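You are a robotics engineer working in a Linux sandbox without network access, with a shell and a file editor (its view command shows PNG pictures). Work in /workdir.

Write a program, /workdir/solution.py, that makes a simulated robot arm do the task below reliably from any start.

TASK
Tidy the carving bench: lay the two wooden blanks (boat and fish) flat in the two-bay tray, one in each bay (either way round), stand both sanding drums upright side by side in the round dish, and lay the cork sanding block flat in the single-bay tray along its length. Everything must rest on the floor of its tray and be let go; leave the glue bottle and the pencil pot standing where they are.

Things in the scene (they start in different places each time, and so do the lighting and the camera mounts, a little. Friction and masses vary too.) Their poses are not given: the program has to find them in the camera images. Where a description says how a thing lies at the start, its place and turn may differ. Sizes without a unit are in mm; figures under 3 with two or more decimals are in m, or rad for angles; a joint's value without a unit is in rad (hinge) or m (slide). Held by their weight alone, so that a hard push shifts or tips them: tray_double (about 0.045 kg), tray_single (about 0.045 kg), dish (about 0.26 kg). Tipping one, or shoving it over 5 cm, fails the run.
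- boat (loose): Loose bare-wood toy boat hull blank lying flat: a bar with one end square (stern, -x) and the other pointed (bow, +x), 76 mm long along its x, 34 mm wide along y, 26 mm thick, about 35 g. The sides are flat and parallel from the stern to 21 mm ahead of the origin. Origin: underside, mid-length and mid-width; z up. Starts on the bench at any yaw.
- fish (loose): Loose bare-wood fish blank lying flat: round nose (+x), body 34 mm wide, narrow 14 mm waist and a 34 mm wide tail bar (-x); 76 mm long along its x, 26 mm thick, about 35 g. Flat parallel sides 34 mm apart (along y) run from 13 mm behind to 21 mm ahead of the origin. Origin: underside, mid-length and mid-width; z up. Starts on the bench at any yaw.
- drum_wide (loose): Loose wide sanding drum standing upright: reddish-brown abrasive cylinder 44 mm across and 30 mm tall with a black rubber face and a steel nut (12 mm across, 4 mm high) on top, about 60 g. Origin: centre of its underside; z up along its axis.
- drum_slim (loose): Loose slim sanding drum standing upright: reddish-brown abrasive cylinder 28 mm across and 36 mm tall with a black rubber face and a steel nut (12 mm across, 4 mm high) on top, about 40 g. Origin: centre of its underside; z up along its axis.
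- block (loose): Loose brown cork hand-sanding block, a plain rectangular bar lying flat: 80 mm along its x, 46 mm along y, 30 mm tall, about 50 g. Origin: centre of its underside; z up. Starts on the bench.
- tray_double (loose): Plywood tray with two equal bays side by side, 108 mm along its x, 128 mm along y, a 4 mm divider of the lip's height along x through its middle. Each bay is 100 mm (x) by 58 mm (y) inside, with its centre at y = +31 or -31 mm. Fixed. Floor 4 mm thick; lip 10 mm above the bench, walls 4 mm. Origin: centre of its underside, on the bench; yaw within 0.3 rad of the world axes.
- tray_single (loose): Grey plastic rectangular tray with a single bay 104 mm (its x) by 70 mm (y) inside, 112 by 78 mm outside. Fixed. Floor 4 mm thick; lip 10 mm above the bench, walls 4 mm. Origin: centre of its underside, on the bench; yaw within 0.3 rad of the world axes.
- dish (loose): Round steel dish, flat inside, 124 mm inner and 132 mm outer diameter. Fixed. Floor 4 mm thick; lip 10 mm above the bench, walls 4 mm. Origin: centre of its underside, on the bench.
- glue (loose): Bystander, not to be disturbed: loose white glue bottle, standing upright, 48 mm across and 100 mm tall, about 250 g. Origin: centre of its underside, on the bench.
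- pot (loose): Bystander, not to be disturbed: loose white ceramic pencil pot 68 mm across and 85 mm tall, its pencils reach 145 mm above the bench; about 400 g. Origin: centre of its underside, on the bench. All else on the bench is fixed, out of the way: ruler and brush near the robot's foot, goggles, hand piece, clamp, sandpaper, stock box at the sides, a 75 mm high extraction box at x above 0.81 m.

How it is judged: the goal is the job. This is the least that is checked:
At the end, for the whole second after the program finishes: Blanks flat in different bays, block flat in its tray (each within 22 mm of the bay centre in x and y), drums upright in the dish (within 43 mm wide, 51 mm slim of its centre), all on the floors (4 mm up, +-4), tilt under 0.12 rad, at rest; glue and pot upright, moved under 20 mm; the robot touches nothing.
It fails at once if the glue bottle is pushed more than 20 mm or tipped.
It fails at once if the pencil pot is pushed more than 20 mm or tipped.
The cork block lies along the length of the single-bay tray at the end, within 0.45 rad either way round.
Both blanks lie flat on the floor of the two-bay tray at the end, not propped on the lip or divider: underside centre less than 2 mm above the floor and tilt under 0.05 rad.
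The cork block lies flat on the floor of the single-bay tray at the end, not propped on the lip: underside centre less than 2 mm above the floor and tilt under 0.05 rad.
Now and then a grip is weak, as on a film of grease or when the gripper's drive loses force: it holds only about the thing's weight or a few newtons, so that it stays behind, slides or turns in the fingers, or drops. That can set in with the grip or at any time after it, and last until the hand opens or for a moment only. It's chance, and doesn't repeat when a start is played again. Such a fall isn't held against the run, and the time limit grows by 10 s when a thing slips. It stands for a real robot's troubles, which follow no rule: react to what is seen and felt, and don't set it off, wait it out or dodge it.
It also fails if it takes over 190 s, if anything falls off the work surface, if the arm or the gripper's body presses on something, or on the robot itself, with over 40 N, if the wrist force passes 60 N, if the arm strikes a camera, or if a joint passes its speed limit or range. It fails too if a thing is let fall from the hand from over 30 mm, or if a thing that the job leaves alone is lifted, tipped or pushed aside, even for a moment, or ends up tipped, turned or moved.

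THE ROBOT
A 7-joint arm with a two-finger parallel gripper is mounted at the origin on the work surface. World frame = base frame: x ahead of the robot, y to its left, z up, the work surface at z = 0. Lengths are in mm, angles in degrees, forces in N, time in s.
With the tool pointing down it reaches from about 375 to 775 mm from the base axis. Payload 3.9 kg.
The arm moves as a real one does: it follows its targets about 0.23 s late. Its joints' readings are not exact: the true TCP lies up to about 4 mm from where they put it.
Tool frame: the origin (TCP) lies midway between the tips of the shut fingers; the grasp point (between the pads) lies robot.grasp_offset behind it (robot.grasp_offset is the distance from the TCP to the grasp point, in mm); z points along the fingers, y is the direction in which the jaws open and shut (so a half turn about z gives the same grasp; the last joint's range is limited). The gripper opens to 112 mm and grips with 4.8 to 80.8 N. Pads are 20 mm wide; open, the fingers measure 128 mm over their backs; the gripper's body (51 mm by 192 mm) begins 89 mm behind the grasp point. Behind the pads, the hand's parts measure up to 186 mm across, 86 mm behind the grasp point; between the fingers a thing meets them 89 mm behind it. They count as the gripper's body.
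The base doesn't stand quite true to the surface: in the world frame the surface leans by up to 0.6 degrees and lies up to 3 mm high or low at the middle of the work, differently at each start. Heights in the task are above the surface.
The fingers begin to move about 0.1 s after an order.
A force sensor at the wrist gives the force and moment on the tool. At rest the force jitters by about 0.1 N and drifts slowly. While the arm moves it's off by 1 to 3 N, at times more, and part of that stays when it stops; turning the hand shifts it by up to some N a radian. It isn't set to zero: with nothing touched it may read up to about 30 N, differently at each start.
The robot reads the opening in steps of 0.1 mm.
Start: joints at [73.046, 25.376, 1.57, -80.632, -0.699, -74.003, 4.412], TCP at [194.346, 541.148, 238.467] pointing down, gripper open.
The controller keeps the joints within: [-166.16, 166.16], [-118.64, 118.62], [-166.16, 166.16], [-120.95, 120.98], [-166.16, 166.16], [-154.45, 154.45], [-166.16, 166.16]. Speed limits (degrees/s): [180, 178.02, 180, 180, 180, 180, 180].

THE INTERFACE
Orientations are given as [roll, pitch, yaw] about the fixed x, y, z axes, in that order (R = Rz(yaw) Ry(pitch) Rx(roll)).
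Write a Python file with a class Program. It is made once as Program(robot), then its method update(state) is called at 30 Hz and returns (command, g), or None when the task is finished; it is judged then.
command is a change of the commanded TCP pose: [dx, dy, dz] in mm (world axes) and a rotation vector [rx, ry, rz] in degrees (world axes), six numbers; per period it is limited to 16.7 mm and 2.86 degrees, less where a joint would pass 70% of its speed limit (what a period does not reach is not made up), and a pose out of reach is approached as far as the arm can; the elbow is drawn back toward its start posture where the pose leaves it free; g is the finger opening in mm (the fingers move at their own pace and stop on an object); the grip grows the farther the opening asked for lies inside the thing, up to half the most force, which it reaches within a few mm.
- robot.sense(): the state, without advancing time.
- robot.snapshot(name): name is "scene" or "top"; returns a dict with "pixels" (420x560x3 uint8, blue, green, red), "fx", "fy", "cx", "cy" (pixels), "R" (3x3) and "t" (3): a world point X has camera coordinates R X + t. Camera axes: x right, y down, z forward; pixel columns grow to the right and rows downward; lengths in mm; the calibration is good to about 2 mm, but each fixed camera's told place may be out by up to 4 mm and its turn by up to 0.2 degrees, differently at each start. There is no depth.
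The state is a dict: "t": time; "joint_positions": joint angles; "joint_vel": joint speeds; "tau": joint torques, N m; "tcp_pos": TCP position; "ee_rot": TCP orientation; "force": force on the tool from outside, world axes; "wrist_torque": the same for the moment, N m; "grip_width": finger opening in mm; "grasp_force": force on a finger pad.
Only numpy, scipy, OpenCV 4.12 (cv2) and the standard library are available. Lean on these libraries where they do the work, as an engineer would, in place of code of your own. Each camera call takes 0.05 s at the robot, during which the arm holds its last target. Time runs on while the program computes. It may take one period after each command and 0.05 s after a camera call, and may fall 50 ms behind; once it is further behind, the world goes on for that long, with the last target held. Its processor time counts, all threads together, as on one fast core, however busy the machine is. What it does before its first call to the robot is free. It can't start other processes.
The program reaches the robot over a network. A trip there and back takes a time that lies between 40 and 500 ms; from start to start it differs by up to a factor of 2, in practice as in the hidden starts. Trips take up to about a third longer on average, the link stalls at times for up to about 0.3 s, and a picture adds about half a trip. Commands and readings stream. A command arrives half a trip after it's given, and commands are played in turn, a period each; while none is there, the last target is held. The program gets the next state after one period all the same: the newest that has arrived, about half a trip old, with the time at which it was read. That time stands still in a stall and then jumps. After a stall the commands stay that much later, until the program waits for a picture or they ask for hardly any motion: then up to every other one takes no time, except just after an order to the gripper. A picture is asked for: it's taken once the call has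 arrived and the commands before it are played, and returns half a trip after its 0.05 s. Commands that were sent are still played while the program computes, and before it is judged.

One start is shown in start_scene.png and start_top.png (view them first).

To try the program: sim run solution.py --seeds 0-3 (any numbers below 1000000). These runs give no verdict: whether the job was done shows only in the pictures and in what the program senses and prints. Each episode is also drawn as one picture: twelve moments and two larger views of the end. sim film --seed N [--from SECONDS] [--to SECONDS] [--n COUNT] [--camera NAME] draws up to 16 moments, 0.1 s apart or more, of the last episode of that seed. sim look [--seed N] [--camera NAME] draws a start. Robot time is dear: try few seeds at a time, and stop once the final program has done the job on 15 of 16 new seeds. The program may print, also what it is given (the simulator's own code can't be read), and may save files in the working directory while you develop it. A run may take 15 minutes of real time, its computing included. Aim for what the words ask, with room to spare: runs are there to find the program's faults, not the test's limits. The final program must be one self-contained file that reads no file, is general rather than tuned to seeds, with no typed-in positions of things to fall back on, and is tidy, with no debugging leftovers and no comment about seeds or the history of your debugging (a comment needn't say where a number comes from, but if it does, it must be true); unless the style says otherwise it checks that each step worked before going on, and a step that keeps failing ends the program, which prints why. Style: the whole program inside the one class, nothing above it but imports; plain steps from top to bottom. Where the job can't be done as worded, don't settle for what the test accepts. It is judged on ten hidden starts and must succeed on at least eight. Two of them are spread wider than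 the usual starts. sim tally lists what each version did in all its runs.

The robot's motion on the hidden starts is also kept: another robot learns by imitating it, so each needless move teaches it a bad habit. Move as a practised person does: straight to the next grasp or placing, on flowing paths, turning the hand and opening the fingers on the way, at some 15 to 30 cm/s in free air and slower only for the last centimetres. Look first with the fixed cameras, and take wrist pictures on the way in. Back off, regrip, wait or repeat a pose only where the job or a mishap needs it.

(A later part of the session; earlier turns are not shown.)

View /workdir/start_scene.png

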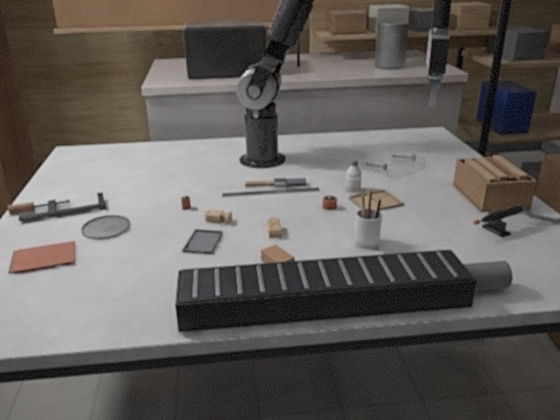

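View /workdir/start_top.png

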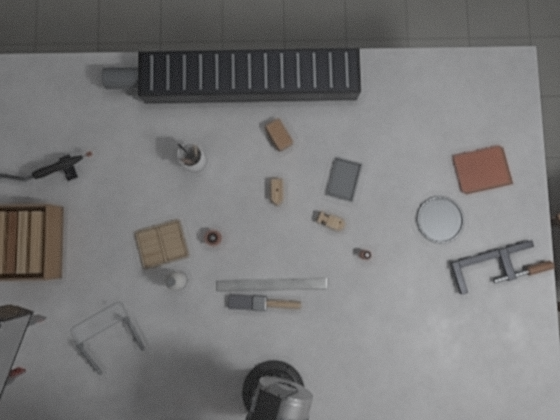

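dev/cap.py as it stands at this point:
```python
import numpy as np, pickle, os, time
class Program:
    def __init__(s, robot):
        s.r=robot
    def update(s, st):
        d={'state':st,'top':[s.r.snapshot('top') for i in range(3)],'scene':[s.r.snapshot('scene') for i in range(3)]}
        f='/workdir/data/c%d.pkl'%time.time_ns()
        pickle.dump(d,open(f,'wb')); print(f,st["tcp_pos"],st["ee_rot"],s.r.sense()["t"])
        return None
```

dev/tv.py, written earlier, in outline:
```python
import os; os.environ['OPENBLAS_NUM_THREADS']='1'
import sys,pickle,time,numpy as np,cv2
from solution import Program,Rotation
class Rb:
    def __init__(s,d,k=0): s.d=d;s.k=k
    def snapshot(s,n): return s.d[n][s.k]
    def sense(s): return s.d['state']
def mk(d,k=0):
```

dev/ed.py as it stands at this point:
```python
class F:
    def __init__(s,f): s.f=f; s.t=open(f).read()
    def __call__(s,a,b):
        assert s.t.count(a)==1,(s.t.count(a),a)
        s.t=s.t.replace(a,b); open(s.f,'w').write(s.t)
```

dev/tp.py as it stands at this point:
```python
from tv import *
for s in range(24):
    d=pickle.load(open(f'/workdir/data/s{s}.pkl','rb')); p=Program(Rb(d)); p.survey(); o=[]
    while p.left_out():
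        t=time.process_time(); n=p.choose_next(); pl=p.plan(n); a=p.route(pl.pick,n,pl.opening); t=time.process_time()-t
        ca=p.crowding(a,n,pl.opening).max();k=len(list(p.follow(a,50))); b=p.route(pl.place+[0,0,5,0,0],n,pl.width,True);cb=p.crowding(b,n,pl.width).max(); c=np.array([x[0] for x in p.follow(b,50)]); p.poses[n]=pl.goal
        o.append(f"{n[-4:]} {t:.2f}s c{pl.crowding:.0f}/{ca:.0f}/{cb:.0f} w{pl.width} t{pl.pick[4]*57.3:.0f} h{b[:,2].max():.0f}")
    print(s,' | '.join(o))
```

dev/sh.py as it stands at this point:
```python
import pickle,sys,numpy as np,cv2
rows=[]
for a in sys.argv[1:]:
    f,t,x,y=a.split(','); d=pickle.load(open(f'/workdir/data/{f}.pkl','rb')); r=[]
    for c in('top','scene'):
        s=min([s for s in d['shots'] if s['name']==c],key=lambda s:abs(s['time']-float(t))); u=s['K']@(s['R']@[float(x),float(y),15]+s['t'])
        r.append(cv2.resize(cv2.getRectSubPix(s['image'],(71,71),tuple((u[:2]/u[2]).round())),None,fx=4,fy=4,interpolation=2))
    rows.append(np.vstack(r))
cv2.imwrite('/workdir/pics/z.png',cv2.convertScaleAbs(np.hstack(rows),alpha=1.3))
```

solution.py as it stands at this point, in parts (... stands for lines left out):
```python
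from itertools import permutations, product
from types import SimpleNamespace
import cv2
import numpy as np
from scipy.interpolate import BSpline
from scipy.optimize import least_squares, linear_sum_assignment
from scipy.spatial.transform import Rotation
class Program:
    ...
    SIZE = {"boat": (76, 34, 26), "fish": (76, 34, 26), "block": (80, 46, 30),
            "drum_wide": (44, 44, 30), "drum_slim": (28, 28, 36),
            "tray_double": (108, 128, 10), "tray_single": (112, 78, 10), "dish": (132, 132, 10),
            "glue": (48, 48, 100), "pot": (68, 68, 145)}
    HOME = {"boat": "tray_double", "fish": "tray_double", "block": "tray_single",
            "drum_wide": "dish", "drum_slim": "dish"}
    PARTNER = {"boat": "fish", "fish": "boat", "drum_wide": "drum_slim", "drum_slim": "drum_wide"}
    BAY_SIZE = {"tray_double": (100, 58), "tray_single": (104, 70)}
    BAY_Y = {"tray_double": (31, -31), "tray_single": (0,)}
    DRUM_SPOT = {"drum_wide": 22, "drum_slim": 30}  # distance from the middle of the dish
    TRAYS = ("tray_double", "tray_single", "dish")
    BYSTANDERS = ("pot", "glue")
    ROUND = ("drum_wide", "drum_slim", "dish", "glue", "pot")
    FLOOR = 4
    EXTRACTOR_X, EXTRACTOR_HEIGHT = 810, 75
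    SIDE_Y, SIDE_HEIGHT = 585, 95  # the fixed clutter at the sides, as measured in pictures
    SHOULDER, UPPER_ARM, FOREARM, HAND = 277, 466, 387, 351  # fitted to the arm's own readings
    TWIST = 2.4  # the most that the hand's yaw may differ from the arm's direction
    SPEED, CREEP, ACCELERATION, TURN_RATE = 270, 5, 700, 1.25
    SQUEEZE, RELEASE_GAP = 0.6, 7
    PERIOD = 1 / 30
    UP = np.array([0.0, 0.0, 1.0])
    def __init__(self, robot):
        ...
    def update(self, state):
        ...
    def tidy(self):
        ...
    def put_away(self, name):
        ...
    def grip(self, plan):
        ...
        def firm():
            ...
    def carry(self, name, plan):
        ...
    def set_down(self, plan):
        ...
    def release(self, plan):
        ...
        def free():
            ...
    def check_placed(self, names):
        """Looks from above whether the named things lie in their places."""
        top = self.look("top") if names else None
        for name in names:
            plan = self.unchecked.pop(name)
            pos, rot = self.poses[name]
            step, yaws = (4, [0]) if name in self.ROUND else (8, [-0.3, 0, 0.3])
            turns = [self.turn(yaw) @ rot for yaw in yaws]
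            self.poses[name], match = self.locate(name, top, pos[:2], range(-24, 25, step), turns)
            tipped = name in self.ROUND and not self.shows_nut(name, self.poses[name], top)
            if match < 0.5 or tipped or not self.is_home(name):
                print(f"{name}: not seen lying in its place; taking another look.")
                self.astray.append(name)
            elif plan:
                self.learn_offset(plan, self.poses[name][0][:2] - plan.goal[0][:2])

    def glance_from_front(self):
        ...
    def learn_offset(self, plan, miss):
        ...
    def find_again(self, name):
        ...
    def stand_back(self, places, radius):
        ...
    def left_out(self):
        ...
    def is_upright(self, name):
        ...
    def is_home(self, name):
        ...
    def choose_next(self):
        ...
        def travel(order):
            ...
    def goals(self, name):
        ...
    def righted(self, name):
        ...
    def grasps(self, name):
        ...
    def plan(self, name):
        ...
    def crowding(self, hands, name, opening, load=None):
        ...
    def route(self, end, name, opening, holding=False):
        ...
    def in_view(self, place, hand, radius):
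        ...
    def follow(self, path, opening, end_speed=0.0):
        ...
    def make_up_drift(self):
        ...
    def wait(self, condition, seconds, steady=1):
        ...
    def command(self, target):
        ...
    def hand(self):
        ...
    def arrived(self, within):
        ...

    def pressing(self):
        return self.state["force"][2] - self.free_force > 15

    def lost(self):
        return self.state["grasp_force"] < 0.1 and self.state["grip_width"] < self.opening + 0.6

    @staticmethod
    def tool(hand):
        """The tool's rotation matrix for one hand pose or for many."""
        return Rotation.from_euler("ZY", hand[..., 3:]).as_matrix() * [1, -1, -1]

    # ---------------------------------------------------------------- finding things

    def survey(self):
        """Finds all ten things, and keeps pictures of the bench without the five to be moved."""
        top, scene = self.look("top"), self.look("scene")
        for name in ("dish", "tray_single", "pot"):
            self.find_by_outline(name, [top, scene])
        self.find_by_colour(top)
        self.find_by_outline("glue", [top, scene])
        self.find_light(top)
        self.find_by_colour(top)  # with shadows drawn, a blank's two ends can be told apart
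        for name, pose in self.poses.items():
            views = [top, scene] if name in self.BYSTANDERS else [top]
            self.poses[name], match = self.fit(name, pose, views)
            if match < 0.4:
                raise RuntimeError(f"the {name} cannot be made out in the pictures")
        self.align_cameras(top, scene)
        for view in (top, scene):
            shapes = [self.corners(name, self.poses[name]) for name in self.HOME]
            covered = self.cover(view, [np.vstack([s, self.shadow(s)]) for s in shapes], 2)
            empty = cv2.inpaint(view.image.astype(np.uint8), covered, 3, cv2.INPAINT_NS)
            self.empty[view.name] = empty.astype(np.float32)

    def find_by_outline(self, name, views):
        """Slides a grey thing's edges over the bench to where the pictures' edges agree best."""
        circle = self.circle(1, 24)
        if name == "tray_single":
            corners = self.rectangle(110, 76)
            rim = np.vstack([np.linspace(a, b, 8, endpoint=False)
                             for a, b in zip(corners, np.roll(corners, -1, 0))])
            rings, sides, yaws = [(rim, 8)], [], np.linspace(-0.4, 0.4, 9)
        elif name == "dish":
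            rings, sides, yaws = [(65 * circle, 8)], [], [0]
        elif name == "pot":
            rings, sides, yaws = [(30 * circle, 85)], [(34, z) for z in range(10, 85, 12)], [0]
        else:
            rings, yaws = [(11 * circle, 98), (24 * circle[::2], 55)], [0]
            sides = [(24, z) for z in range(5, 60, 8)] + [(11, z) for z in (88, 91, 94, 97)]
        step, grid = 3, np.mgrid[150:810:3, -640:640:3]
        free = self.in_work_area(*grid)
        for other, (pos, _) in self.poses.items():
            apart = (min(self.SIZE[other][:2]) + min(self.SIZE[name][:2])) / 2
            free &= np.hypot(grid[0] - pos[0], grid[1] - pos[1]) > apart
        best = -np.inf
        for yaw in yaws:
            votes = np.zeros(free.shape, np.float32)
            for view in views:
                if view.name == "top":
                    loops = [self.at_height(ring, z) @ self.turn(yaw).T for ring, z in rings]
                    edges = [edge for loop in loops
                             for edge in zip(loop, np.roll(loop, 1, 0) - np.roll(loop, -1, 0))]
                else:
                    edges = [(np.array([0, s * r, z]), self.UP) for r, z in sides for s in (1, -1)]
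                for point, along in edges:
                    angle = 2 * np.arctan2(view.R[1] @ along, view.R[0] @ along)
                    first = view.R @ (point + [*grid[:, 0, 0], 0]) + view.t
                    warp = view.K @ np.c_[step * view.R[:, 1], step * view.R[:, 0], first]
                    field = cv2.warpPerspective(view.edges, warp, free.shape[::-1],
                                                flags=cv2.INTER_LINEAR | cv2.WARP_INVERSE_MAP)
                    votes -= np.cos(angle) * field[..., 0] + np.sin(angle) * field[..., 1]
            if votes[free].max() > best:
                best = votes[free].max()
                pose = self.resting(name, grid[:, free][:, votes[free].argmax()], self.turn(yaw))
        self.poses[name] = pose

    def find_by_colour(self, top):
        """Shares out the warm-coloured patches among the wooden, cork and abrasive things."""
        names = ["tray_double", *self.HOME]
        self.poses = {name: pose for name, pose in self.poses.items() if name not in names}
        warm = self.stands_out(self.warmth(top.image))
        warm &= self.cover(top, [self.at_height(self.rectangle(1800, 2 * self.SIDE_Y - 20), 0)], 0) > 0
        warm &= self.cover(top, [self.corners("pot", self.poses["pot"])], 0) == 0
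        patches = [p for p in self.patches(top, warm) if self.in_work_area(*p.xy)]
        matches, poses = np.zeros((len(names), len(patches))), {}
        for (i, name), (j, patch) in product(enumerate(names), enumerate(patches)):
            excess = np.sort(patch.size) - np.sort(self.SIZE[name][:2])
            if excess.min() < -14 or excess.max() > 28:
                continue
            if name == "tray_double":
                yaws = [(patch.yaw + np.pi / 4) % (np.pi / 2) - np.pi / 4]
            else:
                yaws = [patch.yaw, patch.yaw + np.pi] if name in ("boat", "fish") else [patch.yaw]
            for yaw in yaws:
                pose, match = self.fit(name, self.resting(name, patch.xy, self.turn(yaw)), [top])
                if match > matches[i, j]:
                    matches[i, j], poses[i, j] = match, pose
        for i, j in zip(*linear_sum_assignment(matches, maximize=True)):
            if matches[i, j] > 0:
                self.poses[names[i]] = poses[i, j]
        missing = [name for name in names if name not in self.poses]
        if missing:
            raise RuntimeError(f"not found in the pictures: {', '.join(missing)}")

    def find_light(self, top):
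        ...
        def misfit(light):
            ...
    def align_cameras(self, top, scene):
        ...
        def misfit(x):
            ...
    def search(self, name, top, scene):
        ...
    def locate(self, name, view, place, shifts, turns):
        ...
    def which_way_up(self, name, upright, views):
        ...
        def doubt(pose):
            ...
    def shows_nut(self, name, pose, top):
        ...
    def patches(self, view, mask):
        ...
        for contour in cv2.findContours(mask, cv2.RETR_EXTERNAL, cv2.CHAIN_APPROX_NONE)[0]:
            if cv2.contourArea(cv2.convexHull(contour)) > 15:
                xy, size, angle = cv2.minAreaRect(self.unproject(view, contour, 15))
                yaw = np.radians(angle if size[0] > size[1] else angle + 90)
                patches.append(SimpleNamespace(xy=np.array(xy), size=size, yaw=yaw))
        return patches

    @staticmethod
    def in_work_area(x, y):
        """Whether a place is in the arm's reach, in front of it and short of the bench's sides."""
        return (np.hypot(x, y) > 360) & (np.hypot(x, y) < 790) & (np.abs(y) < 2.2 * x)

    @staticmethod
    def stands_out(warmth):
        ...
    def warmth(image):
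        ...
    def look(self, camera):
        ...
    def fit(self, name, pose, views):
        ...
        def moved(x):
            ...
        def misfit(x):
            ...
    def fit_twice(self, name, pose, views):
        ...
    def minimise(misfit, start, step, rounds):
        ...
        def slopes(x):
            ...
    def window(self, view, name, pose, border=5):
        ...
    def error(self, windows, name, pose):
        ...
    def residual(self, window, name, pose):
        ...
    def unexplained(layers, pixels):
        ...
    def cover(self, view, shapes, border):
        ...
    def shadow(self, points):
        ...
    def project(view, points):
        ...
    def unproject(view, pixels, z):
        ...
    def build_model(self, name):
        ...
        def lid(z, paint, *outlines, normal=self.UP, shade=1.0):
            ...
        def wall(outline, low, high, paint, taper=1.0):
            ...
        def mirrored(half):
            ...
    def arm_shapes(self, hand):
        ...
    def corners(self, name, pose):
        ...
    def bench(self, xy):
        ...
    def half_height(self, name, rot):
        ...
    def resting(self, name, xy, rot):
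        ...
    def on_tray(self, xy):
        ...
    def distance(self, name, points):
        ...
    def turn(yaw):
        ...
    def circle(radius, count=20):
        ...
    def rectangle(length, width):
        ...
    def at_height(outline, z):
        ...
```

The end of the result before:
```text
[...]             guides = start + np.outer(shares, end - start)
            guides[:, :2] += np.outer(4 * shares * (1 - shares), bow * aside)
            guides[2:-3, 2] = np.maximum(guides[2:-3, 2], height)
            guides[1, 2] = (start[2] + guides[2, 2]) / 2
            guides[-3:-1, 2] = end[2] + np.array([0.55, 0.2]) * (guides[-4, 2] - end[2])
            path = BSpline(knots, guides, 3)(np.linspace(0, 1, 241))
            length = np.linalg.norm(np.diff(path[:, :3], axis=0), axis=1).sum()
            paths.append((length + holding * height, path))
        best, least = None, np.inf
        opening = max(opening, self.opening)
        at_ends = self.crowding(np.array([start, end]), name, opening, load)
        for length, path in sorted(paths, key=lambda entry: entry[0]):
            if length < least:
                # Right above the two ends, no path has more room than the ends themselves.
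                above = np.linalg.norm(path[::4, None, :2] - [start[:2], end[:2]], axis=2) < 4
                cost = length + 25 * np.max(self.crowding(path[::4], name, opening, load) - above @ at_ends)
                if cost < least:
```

```bash
cd /workdir; sed -i 's/range(3)/range(1)/g' dev/cap.py; sim run dev/cap.py --seeds 24-79,103 | grep -E 'seed|pkl' > dev/cap.log; python3 - <<'E'
import re,os
for s,f in re.findall(r'seed (\d+).*?\n\s+(\S+pkl)',open('dev/cap.log').read()): os.rename(f,'data/s%s.pkl'%s)
E
cat > dev/t9.py <<'E'
from tv import *
from multiprocessing import Pool
def go(s):
    p=mk(pickle.load(open(f'/workdir/data/s{s}.pkl','rb'))); e=None;m=None
    try:
        p.survey(); em=p.empty; p.empty={}; m=[p.fit(n,p.poses[n],list(p.views.values()) if n in p.BYSTANDERS else [p.views['top']])[1] for n in p.SIZE]
    except RuntimeError as x: e=x
    v=p.views['top']; im=v.image.copy()
    for n,q in p.poses.items(): cv2.putText(im,n[-4:],tuple(p.project(v,q[0]).astype(int)+[8,0]),0,.3,(0,255,255))
    tl=None if e else np.hstack([tile(p,p.views[c],n,p.poses[n],1.5,47) for c,n in(('scene','glue'),('top','pot'),('top','boat'),('top','drum_slim'))])
    return s,e,m,cv2.resize(im[90:340,40:520],None,fx=1.8,fy=1.8),{n:q[0] for n,q in p.poses.items()},tl
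R=Pool(4).map(go,[*range(80),103]); o=[]
for s,e,m,im,P,_ in R:
    if e or min(m)<.6: print(s,e,m and np.array(m)); o.append(im)
ok=[r for r in R if not r[1]]; print(np.min([r[2] for r in ok],0))
for n in Program.SIZE:
    P=np.array([r[4][n] for r in ok]); r=np.hypot(*P.T[:2]); a=np.degrees(np.arctan2(P[:,1],P[:,0])); print(n,np.array([r.min(),r.max(),a.min(),a.max(),P[:,0].min(),P[:,1].min(),P[:,1].max()]).round())
if o:
    o+=[o[0]*0]*(len(o)%2); cv2.imwrite('/workdir/pics/z.png',np.vstack([np.hstack(o[i:i+2]) for i in range(0,min(8,len(o)),2)]))
T=[r[5] for r in ok if r[0]>23]; T+=[T[0]*0]*(-len(T)%6); cv2.imwrite('/workdir/pics/m0.png',np.vstack([np.hstack(T[i:i+6]) for i in range(0,len(T),6)]))
E
python3 dev/t9.py 2>&1 | grep -v WARN
```

View /workdir/pics/z.png

View /workdir/pics/m0.png

```text
5 None [0.83 0.81 0.91 0.97 0.96 0.62 0.97 0.95 0.5  0.77]
19 None [0.8  0.87 0.95 0.96 0.87 0.91 0.95 0.85 0.45 0.73]
21 None [0.84 0.77 0.94 0.96 0.96 0.78 0.96 0.9  0.59 0.76]
23 None [0.86 0.88 0.89 0.95 0.89 0.87 0.96 0.89 0.76 0.59]
27 None [0.89 0.81 0.95 0.96 0.94 0.92 0.95 0.83 0.53 0.67]
30 the pot cannot be made out in the pictures None
34 None [0.87 0.86 0.94 0.95 0.92 0.91 0.97 0.77 0.72 0.57]
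36 None [0.87 0.88 0.93 0.95 0.94 0.94 0.96 0.89 0.84 0.45]
39 None [0.85 0.83 0.93 0.95 0.95 0.91 0.97 0.8  0.52 0.69]
41 None [0.83 0.82 0.92 0.95 0.93 0.91 0.95 0.81 0.72 0.56]
42 None [0.85 0.86 0.95 0.97 0.95 0.92 0.96 0.9  0.64 0.56]
45 None [0.87 0.76 0.91 0.95 0.95 0.89 0.92 0.86 0.59 0.72]
46 None [0.85 0.83 0.94 0.94 0.91 0.89 0.94 0.94 0.41 0.63]
55 None [0.87 0.87 0.94 0.97 0.95 0.9  0.96 0.84 0.82 0.59]
56 None [0.85 0.85 0.95 0.96 0.98 0.91 0.94 0.86 0.94 0.58]
57 None [0.8  0.86 0.93 0.96 0.96 0.86 0.95 0.9  0.47 0.62]
64 None [0.8  0.78 0.93 0.95 0.97 0.85 0.95 0.9  0.89 0.6 ]
73 None [0.79 0.83 0.94 0.94 0.93 0.92 0.97 0.84 0.58 0.76]
76 None [0.89 0.81 0.93 0.96 0.87 0.91 0.97 0.93 0.44 0.78]
103 not found in the pictures: drum_wide None
[0.65 0.68 0.77 0.91 0.83 0.62 0.84 0.61 0.41 0.45]
boat [ 422.  614.  -46.   51.  304. -377.  421.]
fish [ 426.  618.  -51.   51.  281. -423.  421.]
block [ 512.  721.  -50.   47.  399. -477.  500.]
drum_wide [ 418.  601.  -51.   50.  271. -407.  411.]
drum_slim [ 421.  588.  -47.   51.  283. -410.  393.]
tray_double [ 517.  721.  -48.   47.  421. -514.  491.]
tray_single [ 507.  717.  -47.   45.  396. -484.  461.]
dish [ 473.  720.  -45.   49.  398. -456.  492.]
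glue [ 382.  566.  -61.   45.  276. -494.  343.]
pot [ 573.  796.  -38.   41.  482. -403.  445.]
```

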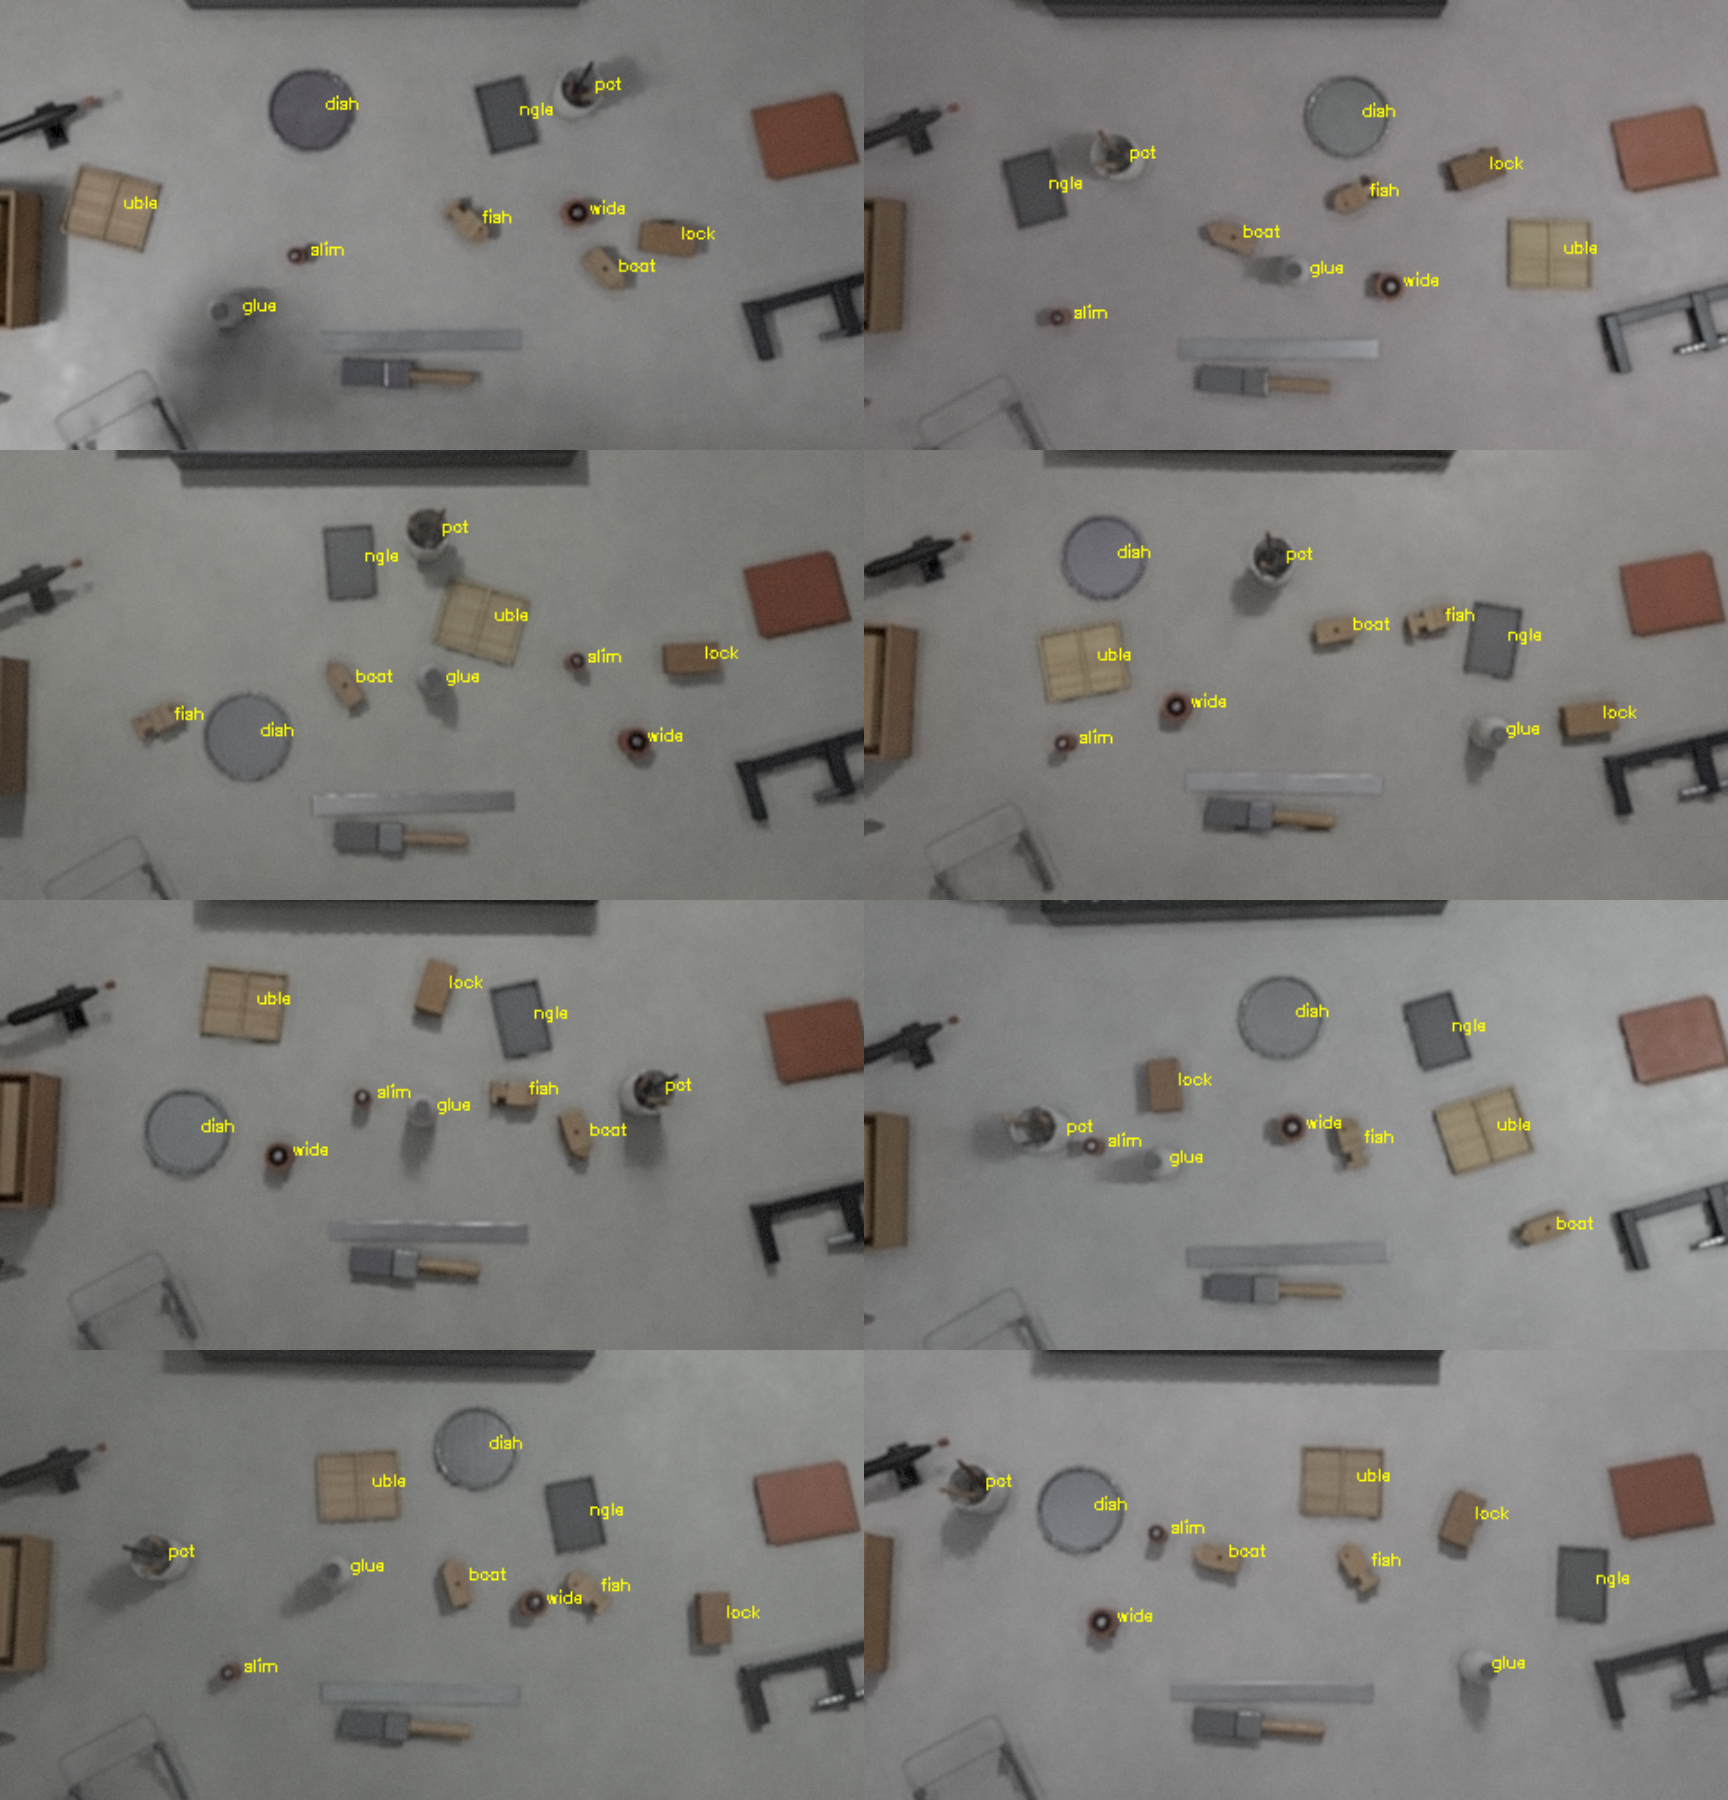

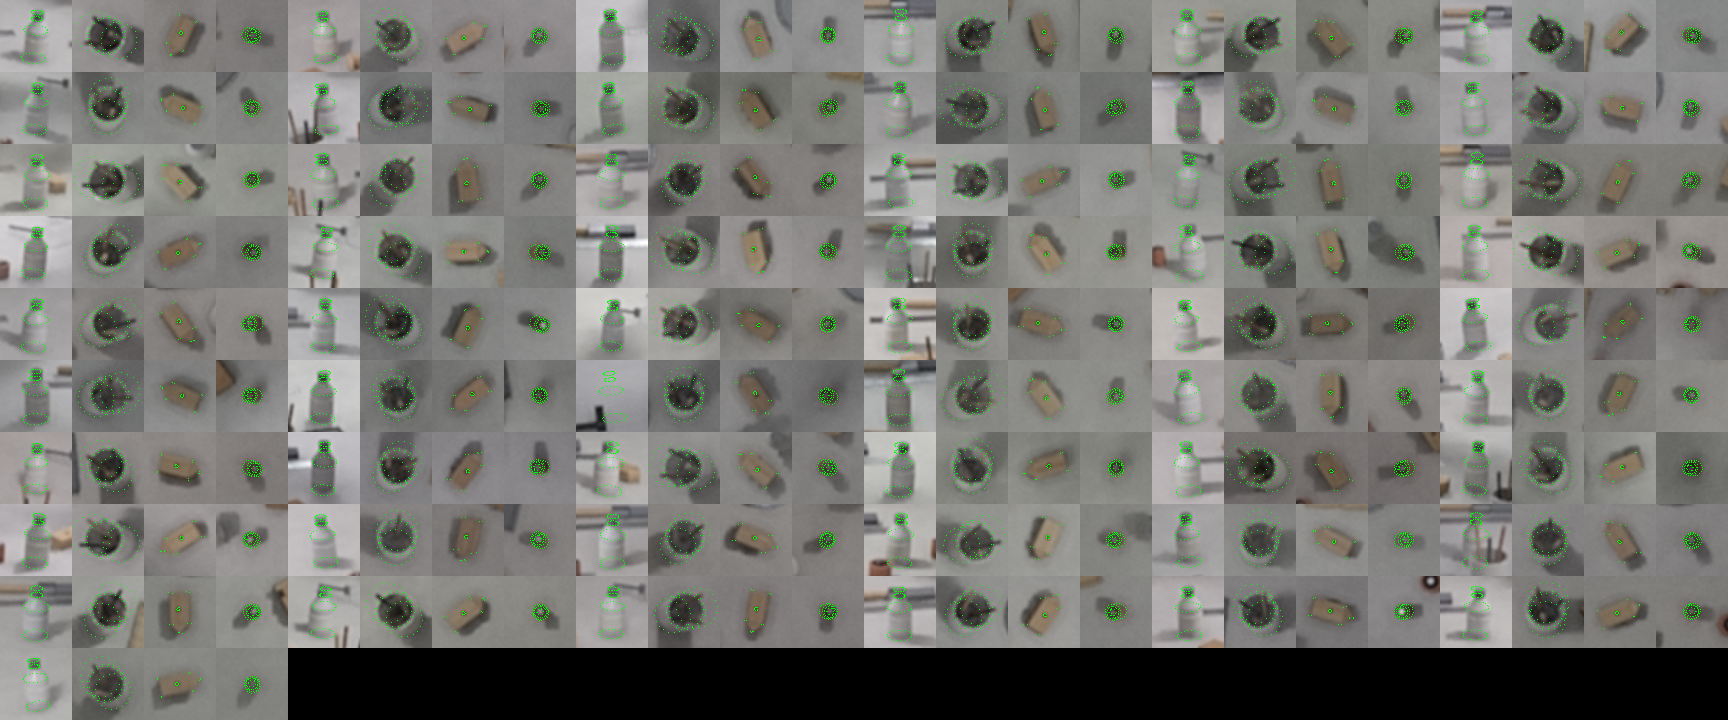

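```bash
cd /workdir; python3 - <<'E'
import sys; sys.path.insert(0,'dev')
from ed import F
r=F('solution.py')
def between(a,b,new):
    i=r.t.index(a); j=r.t.index(b,i); r(r.t[i:j],new)
between('''        self.find_by_outline("glue"''',"        for view in (top, scene):",'''        self.find_light(top)
        self.find_by_colour(top)  # with shadows drawn, a blank's two ends can be told apart
        for name in (*self.HOME, *self.TRAYS):
            self.refine(name, [top], 0.4)
        self.align_cameras(top, scene)
        self.find_by_outline("glue", [top, scene])
        for name in self.BYSTANDERS:
            self.refine(name, [top, scene], 0.2)
''')
r('''    def find_by_outline(''','''    def refine(self, name, views, least_match):
        self.poses[name], match = self.fit(name, self.poses[name], views)
        if match < least_match:
            raise RuntimeError(f"the {name} cannot be made out in the pictures")

    def find_by_outline(''')
r("free = self.in_work_area(*grid)","free = self.in_work_area(*grid, 880)")
r("self.in_work_area(*patch.xy)" if "in_work_area(*patch.xy)" in r.t else "self.in_work_area(*p.xy)","self.in_work_area(*p.xy, 795)")
between("    def in_work_area","    @staticmethod\n    def stands_out",'''    def in_work_area(x, y, reach):
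        """Whether a place is in the sector in front of the arm, beyond the clutter at its foot."""
        return (np.hypot(x, y) > 335) & (np.hypot(x, y) < reach) & (np.abs(y) < 2 * x)

''')
between("        best = -np.inf\n        for yaw in yaws","        for yaw in yaws","        peaks = []\n")
between("            if votes[free].max() > best","    def find_by_colour",'''            peak = free & (votes == cv2.dilate(votes, np.ones((15, 15))))
            peaks += [(vote, xy, yaw) for vote, xy in zip(votes[peak], grid[:, peak].T)]
        scores = []
        for vote, xy, yaw in sorted(peaks, key=lambda peak: -peak[0])[:5]:
            pose = self.resting(name, xy, self.turn(yaw))
            scores.append((vote * self.fit(name, pose, views[:1])[1], pose))
            self.dbg.setdefault(name,[]).append((*xy,vote,self.fit(name, pose, views[:1])[1],self.fit(name, pose, views[1:])[1]))
        self.poses[name] = max(scores, key=lambda score: score[0])[1]

''')
r=F('dev/t9.py'); r("e=None;m=None","e=None;m=None;p.dbg={}")
r("    v=p.views['top']; im","""    for n,c in p.dbg.items():
        c=np.array(c); sc=c[:,2]*c[:,3]; i=sc.argmax(); far=np.hypot(*(c[:,:2]-c[i,:2]).T)>25
        if far.any() and (sc[far].max()>.75*sc[i] or c[far,2].max()>.85*c[i,2]): print(s,n,c[i],c[far][sc[far].argmax()],flush=True)
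    v=p.views['top']; im""")
r("if e or min(m)<.6","if e or s in(57,103)")
E
python3 dev/t9.py 2>&1 | grep -v WARN
```

View /workdir/pics/z.png

```text
8 tray_single [465.   377.    25.59   0.93   0.94] [ 462.   -442.     24.62    0.72    0.73]
21 glue [477.   -28.    16.71   0.89   0.52] [ 273.   -493.     15.47    0.59    0.68]
16 tray_single [579.    -7.    26.22   0.96   0.75] [ 441.   -505.     22.5     0.69    0.3 ]
30 tray_single [ 627.   -241.     25.54    0.97    0.94] [ 477.   -337.     23.31    0.69    0.81]
30 pot [477.     2.    12.63   0.7    0.12] [459.   -91.    11.7    0.65   0.14]
42 tray_single [582.   281.    23.17   0.93   0.97] [ 600.   -574.     18.38    0.73    0.86]
36 pot [588.   440.    19.73   0.73   0.19] [381.   245.    15.24   0.74   0.31]
32 tray_single [630.   209.    27.07   0.97   0.96] [561.   431.    23.27   0.75   0.81]
27 glue [474.    11.    17.03   0.93   0.4 ] [ 798.   -157.     18.42    0.49    0.  ]
28 glue [ 414.   -121.     23.2     0.92    0.71] [795.    41.    16.08   0.07   0.  ]
41 pot [ 531.   -406.     19.64    0.71    0.37] [513.   182.    16.24   0.72   0.38]
60 pot [618.    23.    22.79   0.77   0.47] [552.   -67.    19.02   0.76   0.2 ]
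66 pot [609.   212.    22.76   0.69   0.38] [ 363.   -217.     17.49    0.71    0.39]
57 glue [ 324.   -196.     15.88    0.51    0.32] [795.   -97.    17.43   0.2    0.  ]
63 pot [507.   365.    16.97   0.76   0.42] [543.   -49.    14.77   0.69   0.25]
52 tray_single [675.   116.    25.14   0.91   0.94] [ 426.   -388.     24.33    0.74    0.9 ]
64 pot [630.   -28.    21.81   0.7    0.57] [390.   299.    18.75   0.72   0.29]
53 tray_single [429.   269.    25.06   0.95   0.61] [ 600.   -106.     22.67    0.77    0.55]
53 pot [621.   242.    19.64   0.76   0.33] [489.   -85.    16.72   0.66   0.33]
72 glue [477.    -1.    21.32   0.91   0.  ] [ 276.   -496.     14.88    0.52    0.65]
78 tray_single [576.   209.    25.31   0.95   0.92] [498.   425.    23.77   0.58   0.62]
73 glue [435.    -7.    21.75   0.92   0.45] [ 516.   -208.     17.72    0.06    0.  ]
74 glue [351.   290.    23.56   0.77   0.75] [609.   197.    17.28   0.84   0.39]
30 not found in the pictures: drum_wide None
57 None [0.79 0.86 0.93 0.96 0.96 0.86 0.95 0.9  0.34 0.62]
103 not found in the pictures: drum_wide None
[0.66 0.69 0.77 0.91 0.84 0.62 0.84 0.61 0.34 0.46]
boat [ 422.  614.  -46.   51.  304. -377.  421.]
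fish [ 426.  618.  -51.   51.  281. -423.  421.]
block [ 512.  721.  -50.   47.  399. -477.  500.]
drum_wide [ 418.  601.  -51.   50.  271. -407.  411.]
drum_slim [ 421.  588.  -47.   51.  283. -410.  392.]
tray_double [ 517.  721.  -48.   47.  421. -514.  491.]
tray_single [ 507.  717.  -47.   45.  396. -484.  461.]
dish [ 473.  721.  -45.   49.  398. -456.  492.]
glue [ 379.  536.  -50.   45.  301. -356.  342.]
pot [ 570.  795.  -38.   41.  481. -404.  444.]
```

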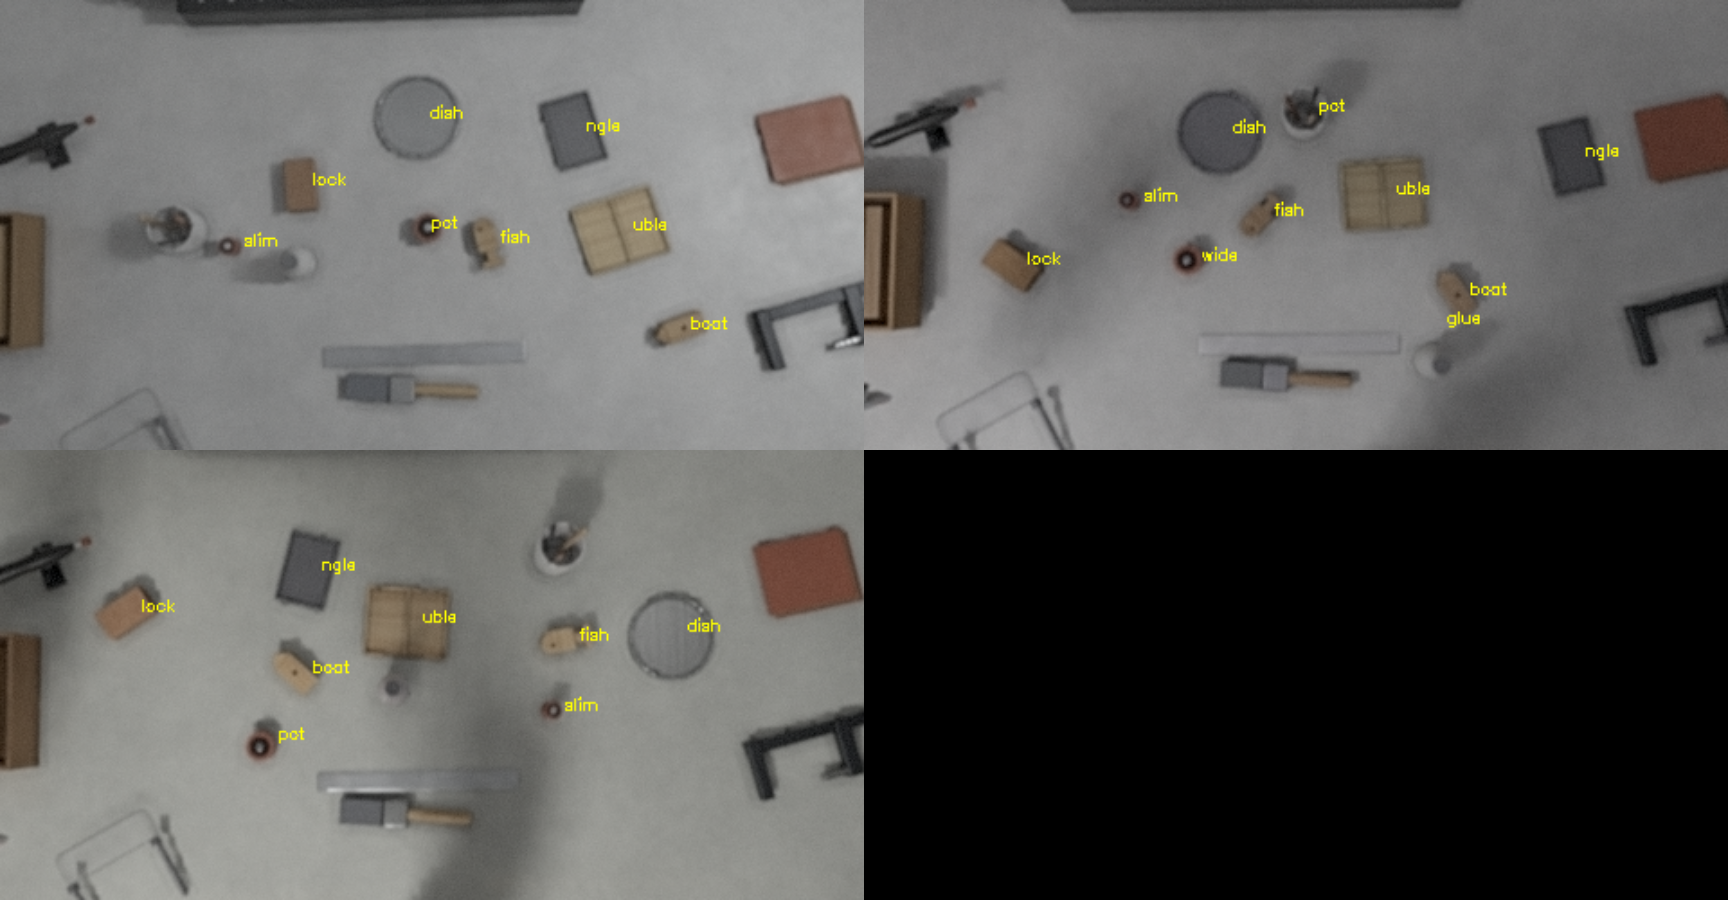

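```bash
cd /workdir; python3 - <<'E'
import sys; sys.path.insert(0,'dev')
from ed import F
r=F('solution.py')
def between(a,b,new):
    i=r.t.index(a); j=r.t.index(b,i); r(r.t[i:j],new)
between('''        for name in ("dish", "tray_single", "pot"):''',"        for view in (top, scene):",'''        self.find_by_colour(top)
        self.find_light(top)
        self.find_by_colour(top)  # with shadows drawn, a blank's two ends can be told apart
        for name in ("dish", "tray_single"):
            self.find_by_outline(name, [top])
        for name in self.poses:
            self.refine(name, [top], 0.4)
        self.align_cameras(top, scene)
        for name in self.BYSTANDERS:
            self.find_by_outline(name, [top, scene])
            self.refine(name, [top, scene], 0.2)
''')
r('''        warm &= self.cover(top, [self.corners("pot", self.poses["pot"])], 0) == 0
''','')
r("self.in_work_area(*grid, 880)","self.in_sector(*grid, 200, 880)")
r("self.in_work_area(*p.xy, 795)","self.in_sector(*p.xy, 335, 795)")
r("150:810:3","120:790:3")
between("    def in_work_area","    @staticmethod\n    def stands_out",'''    def in_sector(x, y, near, far):
        """Whether a place is in the sector in front of the arm, between two distances from its base."""
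        return (np.hypot(x, y) > near) & (np.hypot(x, y) < far) & (np.abs(y) < 2.2 * x)

''')
r('''        for i, j in zip(*linear''','''        self.mm=matches
        for i, j in zip(*linear''')
r=F('dev/t9.py'); r("    for n,c in p.dbg","""    from scipy.optimize import linear_sum_assignment as L
    I,J=L(p.mm,maximize=True)
    for i,j in zip(I,J):
        M=p.mm.copy();M[i,j]=-9; d=p.mm[I,J].sum()-M[L(M,maximize=True)].sum()
        if d<.12: print(s,'margin',i,'%.2f'%d,p.mm[i],flush=True)
    for n,c in p.dbg""")
r(" or c[far,2].max()>.85*c[i,2]","");r("(57,103)","(30,57,103)")
r("print(np.min","print(np.min")
E
python3 dev/t9.py 2>&1 | grep -v WARN; sed -e '/self.dbg/d' -e '/self.mm=/d' -i.bak solution.py; python3 dev/tv.py 0 24 2>&1 | cut -c1-45,95-; cp solution.py.bak solution.py; python3 dev/t9.py >/dev/null 2>&1
```

View /workdir/pics/m0.png

```text
7 margin 1 0.11 [0.   0.   0.77 0.87 0.   0.63 0.   0.  ]
7 margin 2 0.11 [0.   0.   0.81 0.8  0.   0.63 0.   0.  ]
20 margin 1 0.09 [0.   0.   0.81 0.76 0.6  0.   0.61]
20 margin 2 0.09 [0.   0.   0.77 0.81 0.53 0.   0.59]
15 margin 1 0.07 [0.   0.83 0.8  0.   0.   0.   0.6 ]
15 margin 2 0.07 [0.   0.81 0.85 0.   0.   0.   0.59]
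9 margin 1 0.07 [0.82 0.   0.83 0.   0.   0.38 0.   0.73]
9 margin 2 0.07 [0.8  0.   0.73 0.   0.   0.42 0.   0.72]
21 margin 1 0.10 [0.   0.   0.72 0.84 0.   0.75 0.   0.  ]
21 margin 2 0.10 [0.   0.   0.77 0.79 0.   0.8  0.   0.  ]
17 margin 1 0.12 [0.77 0.87 0.   0.   0.   0.   0.67]
17 margin 2 0.12 [0.79 0.77 0.   0.   0.   0.   0.67]
26 margin 1 0.08 [0.   0.8  0.79 0.   0.5  0.   0.78]
26 margin 2 0.08 [0.   0.75 0.82 0.   0.46 0.   0.8 ]
38 margin 1 0.03 [0.66 0.8  0.   0.   0.61 0.   0.63]
27 glue [474.    11.    17.     0.93   0.42] [615.    14.    15.58   0.94   0.6 ]
35 margin 1 0.11 [0.76 0.   0.   0.88 0.   0.49 0.71]
35 margin 2 0.11 [0.83 0.   0.   0.85 0.   0.49 0.69]
54 margin 1 0.12 [0.   0.   0.67 0.65 0.83 0.37 0.  ]
54 margin 2 0.12 [0.   0.   0.63 0.74 0.8  0.35 0.  ]
66 pot [609.   209.    23.66   0.7    0.56] [657.   197.    21.59   0.6    0.47]
55 margin 1 0.07 [0.85 0.   0.   0.74 0.87 0.59 0.  ]
55 margin 2 0.07 [0.87 0.   0.   0.78 0.82 0.52 0.  ]
57 margin 1 0.07 [0.   0.81 0.   0.73 0.83 0.   0.   0.68]
57 margin 2 0.07 [0.   0.77 0.   0.76 0.86 0.   0.   0.61]
64 margin 1 0.11 [0.   0.71 0.81 0.   0.   0.44 0.75]
64 margin 2 0.11 [0.   0.8  0.79 0.   0.   0.52 0.74]
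72 margin 1 0.12 [0.   0.78 0.   0.88 0.64 0.59 0.  ]
72 margin 2 0.12 [0.   0.84 0.   0.83 0.67 0.53 0.  ]
74 glue [351.   290.    23.57   0.78   0.75] [609.   197.    17.25   0.83   0.39]
30 None [0.89 0.84 0.94 0.97 0.91 0.94 0.97 0.89 0.87 0.64]
57 None [0.82 0.87 0.94 0.97 0.96 0.86 0.95 0.9  0.57 0.62]
103 None [0.9  0.74 0.92 0.96 0.89 0.74 0.95 0.79 0.56 0.63]
[0.65 0.65 0.8  0.91 0.86 0.63 0.84 0.61 0.42 0.46]
boat [ 422.  614.  -50.   51.  304. -384.  421.]
fish [ 426.  618.  -51.   51.  281. -423.  421.]
block [ 512.  721.  -50.   47.  399. -477.  500.]
drum_wide [ 418.  601.  -51.   50.  271. -407.  411.]
drum_slim [ 421.  588.  -47.   51.  283. -410.  392.]
tray_double [ 518.  721.  -48.   47.  421. -514.  491.]
tray_single [ 507.  716.  -47.   45.  396. -484.  461.]
dish [ 473.  720.  -45.   49.  398. -456.  491.]
glue [ 333.  536.  -50.   45.  268. -356.  342.]
pot [ 571.  796.  -38.   41.  482. -404.  444.]
0 1.81s [ 0.42 -0.78] [ 1.72 -0.03  0.34] [0.[0.8 2.4 1.6 0.9 1.7 1.9 1.  1.4 0.8 0.6]
1 1.88s [ 0.58 -0.33] [-1.38 -0.23 -0.01] [0.[1.8 0.5 3.7 1.3 4.6 0.8 1.  1.4 3.6 0.4]
2 1.98s [-0.22 -0.72] [ 0.58 -0.25  0.44] [0.[0.7 2.8 2.8 1.2 0.8 0.6 1.9 0.5 5.9 0.3]
3 1.92s [-0.5  -0.65] [-0.61  0.11 -0.04] [0.[0.3 2.  0.4 0.7 0.6 0.6 0.7 1.  5.3 0.2]
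4 1.90s [0.67 0.01] [ 1.35 -0.15  0.04] [0.81.  3.3 0.8 2.  0.2 0.5 0.6 0.4 0.1 2.7]
5 1.92s [ 0.18 -0.76] [-0.46 -0.17  0.49] [0.[0.3 1.7 0.1 0.  0.7 1.1 1.4 1.  4.4 3.1]
6 2.02s [ 0.71 -0.16] [-0.01 -0.15  0.19] [0.[1.8 0.8 1.7 1.  2.7 0.5 0.5 1.1 1.6 2.2]
7 1.88s [-0.68 -0.23] [1.18 0.09 0.22] [0.87 5 0.9 0.4 0.3 0.  0.8 0.5 1.9 1.  1.6]
8 1.88s [0.57 0.46] [-0.87 -0.34 -0.08] [0.8 .4 0.  2.2 1.3 0.3 3.3 1.9 0.8 2.7 2.8]
9 1.96s [ 0.29 -0.7 ] [ 0.57 -0.13 -0.03] [0.[5.1 0.5 4.8 1.  0.8 1.1 2.3 3.5 4.3 0.3]
10 1.94s [ 0.51 -0.43] [-0.44 -0.05  0.22] [0 [1.7 1.5 1.6 2.5 3.6 0.5 0.9 1.3 0.7 3.7]
11 1.99s [0.68 0.24] [-0.89  0.05 -0.2 ] [0.80.  2.5 0.4 0.3 1.7 0.5 0.3 1.1 4.3 0.6]
12 1.84s [-0.09  0.78] [-0.78  0.12 -0.25] [0 [0.7 2.7 0.8 1.  0.6 1.  1.6 2.9 6.  1.4]
13 1.93s [ 0.   -0.51] [ 0.73 -0.04  0.03] [0 [1.4 1.1 2.2 0.  1.1 3.2 3.6 1.5 3.  0.1]
14 1.93s [-0.56  0.19] [-0.43 -0.02  0.01] [0 [2.2 0.2 0.2 2.4 1.9 1.5 0.3 1.5 5.8 3.2]
15 1.82s [-0.38  0.43] [-0.86 -0.19  0.48] [0 [1.5 0.1 0.5 0.5 2.9 0.8 1.3 1.4 4.3 1.6]
16 1.82s [0.14 0.6 ] [-0.86 -0.28 -0.06] [0.81.8 1.2 1.1 0.5 1.  1.4 0.3 1.4 6.  1. ]
17 1.65s [ 0.26 -0.61] [-1.09  0.16  0.4 ] [0 [0.4 0.1 0.8 0.6 2.8 1.8 0.4 0.5 0.4 2.6]
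18 1.87s [ 0.79 -0.19] [-0.33  0.22  0.1 ] [0 [4.8 1.2 0.3 0.5 0.3 1.1 0.4 1.  0.4 0. ]
19 1.78s [0.03 0.48] [1.12 0.08 0.23] [0.81 0 1.9 0.4 0.2 0.7 0.2 1.6 1.5 6.2 4.3]
20 1.91s [0.41 0.42] [ 0.17  0.14 -0.34] [0.82.6 2.1 1.1 1.3 0.4 0.5 2.2 2.6 2.4 1.8]
21 1.78s [-0.56 -0.41] [ 0.95 -0.52 -0.22] [0 [2.3 1.7 0.9 1.  1.  2.1 1.2 1.1 1.1 4.6]
22 1.68s [-0.59 -0.4 ] [-0.05 -0.14 -0.13] [0 [4.  0.  0.9 2.7 2.1 0.3 0.5 1.5 3.9 0.2]
23 1.71s [-0.54  0.22] [ 0.43 -0.07 -0.06] [0 [1.4 0.7 4.6 0.4 1.6 1.4 0.1 0.2 4.8 2.7]
```

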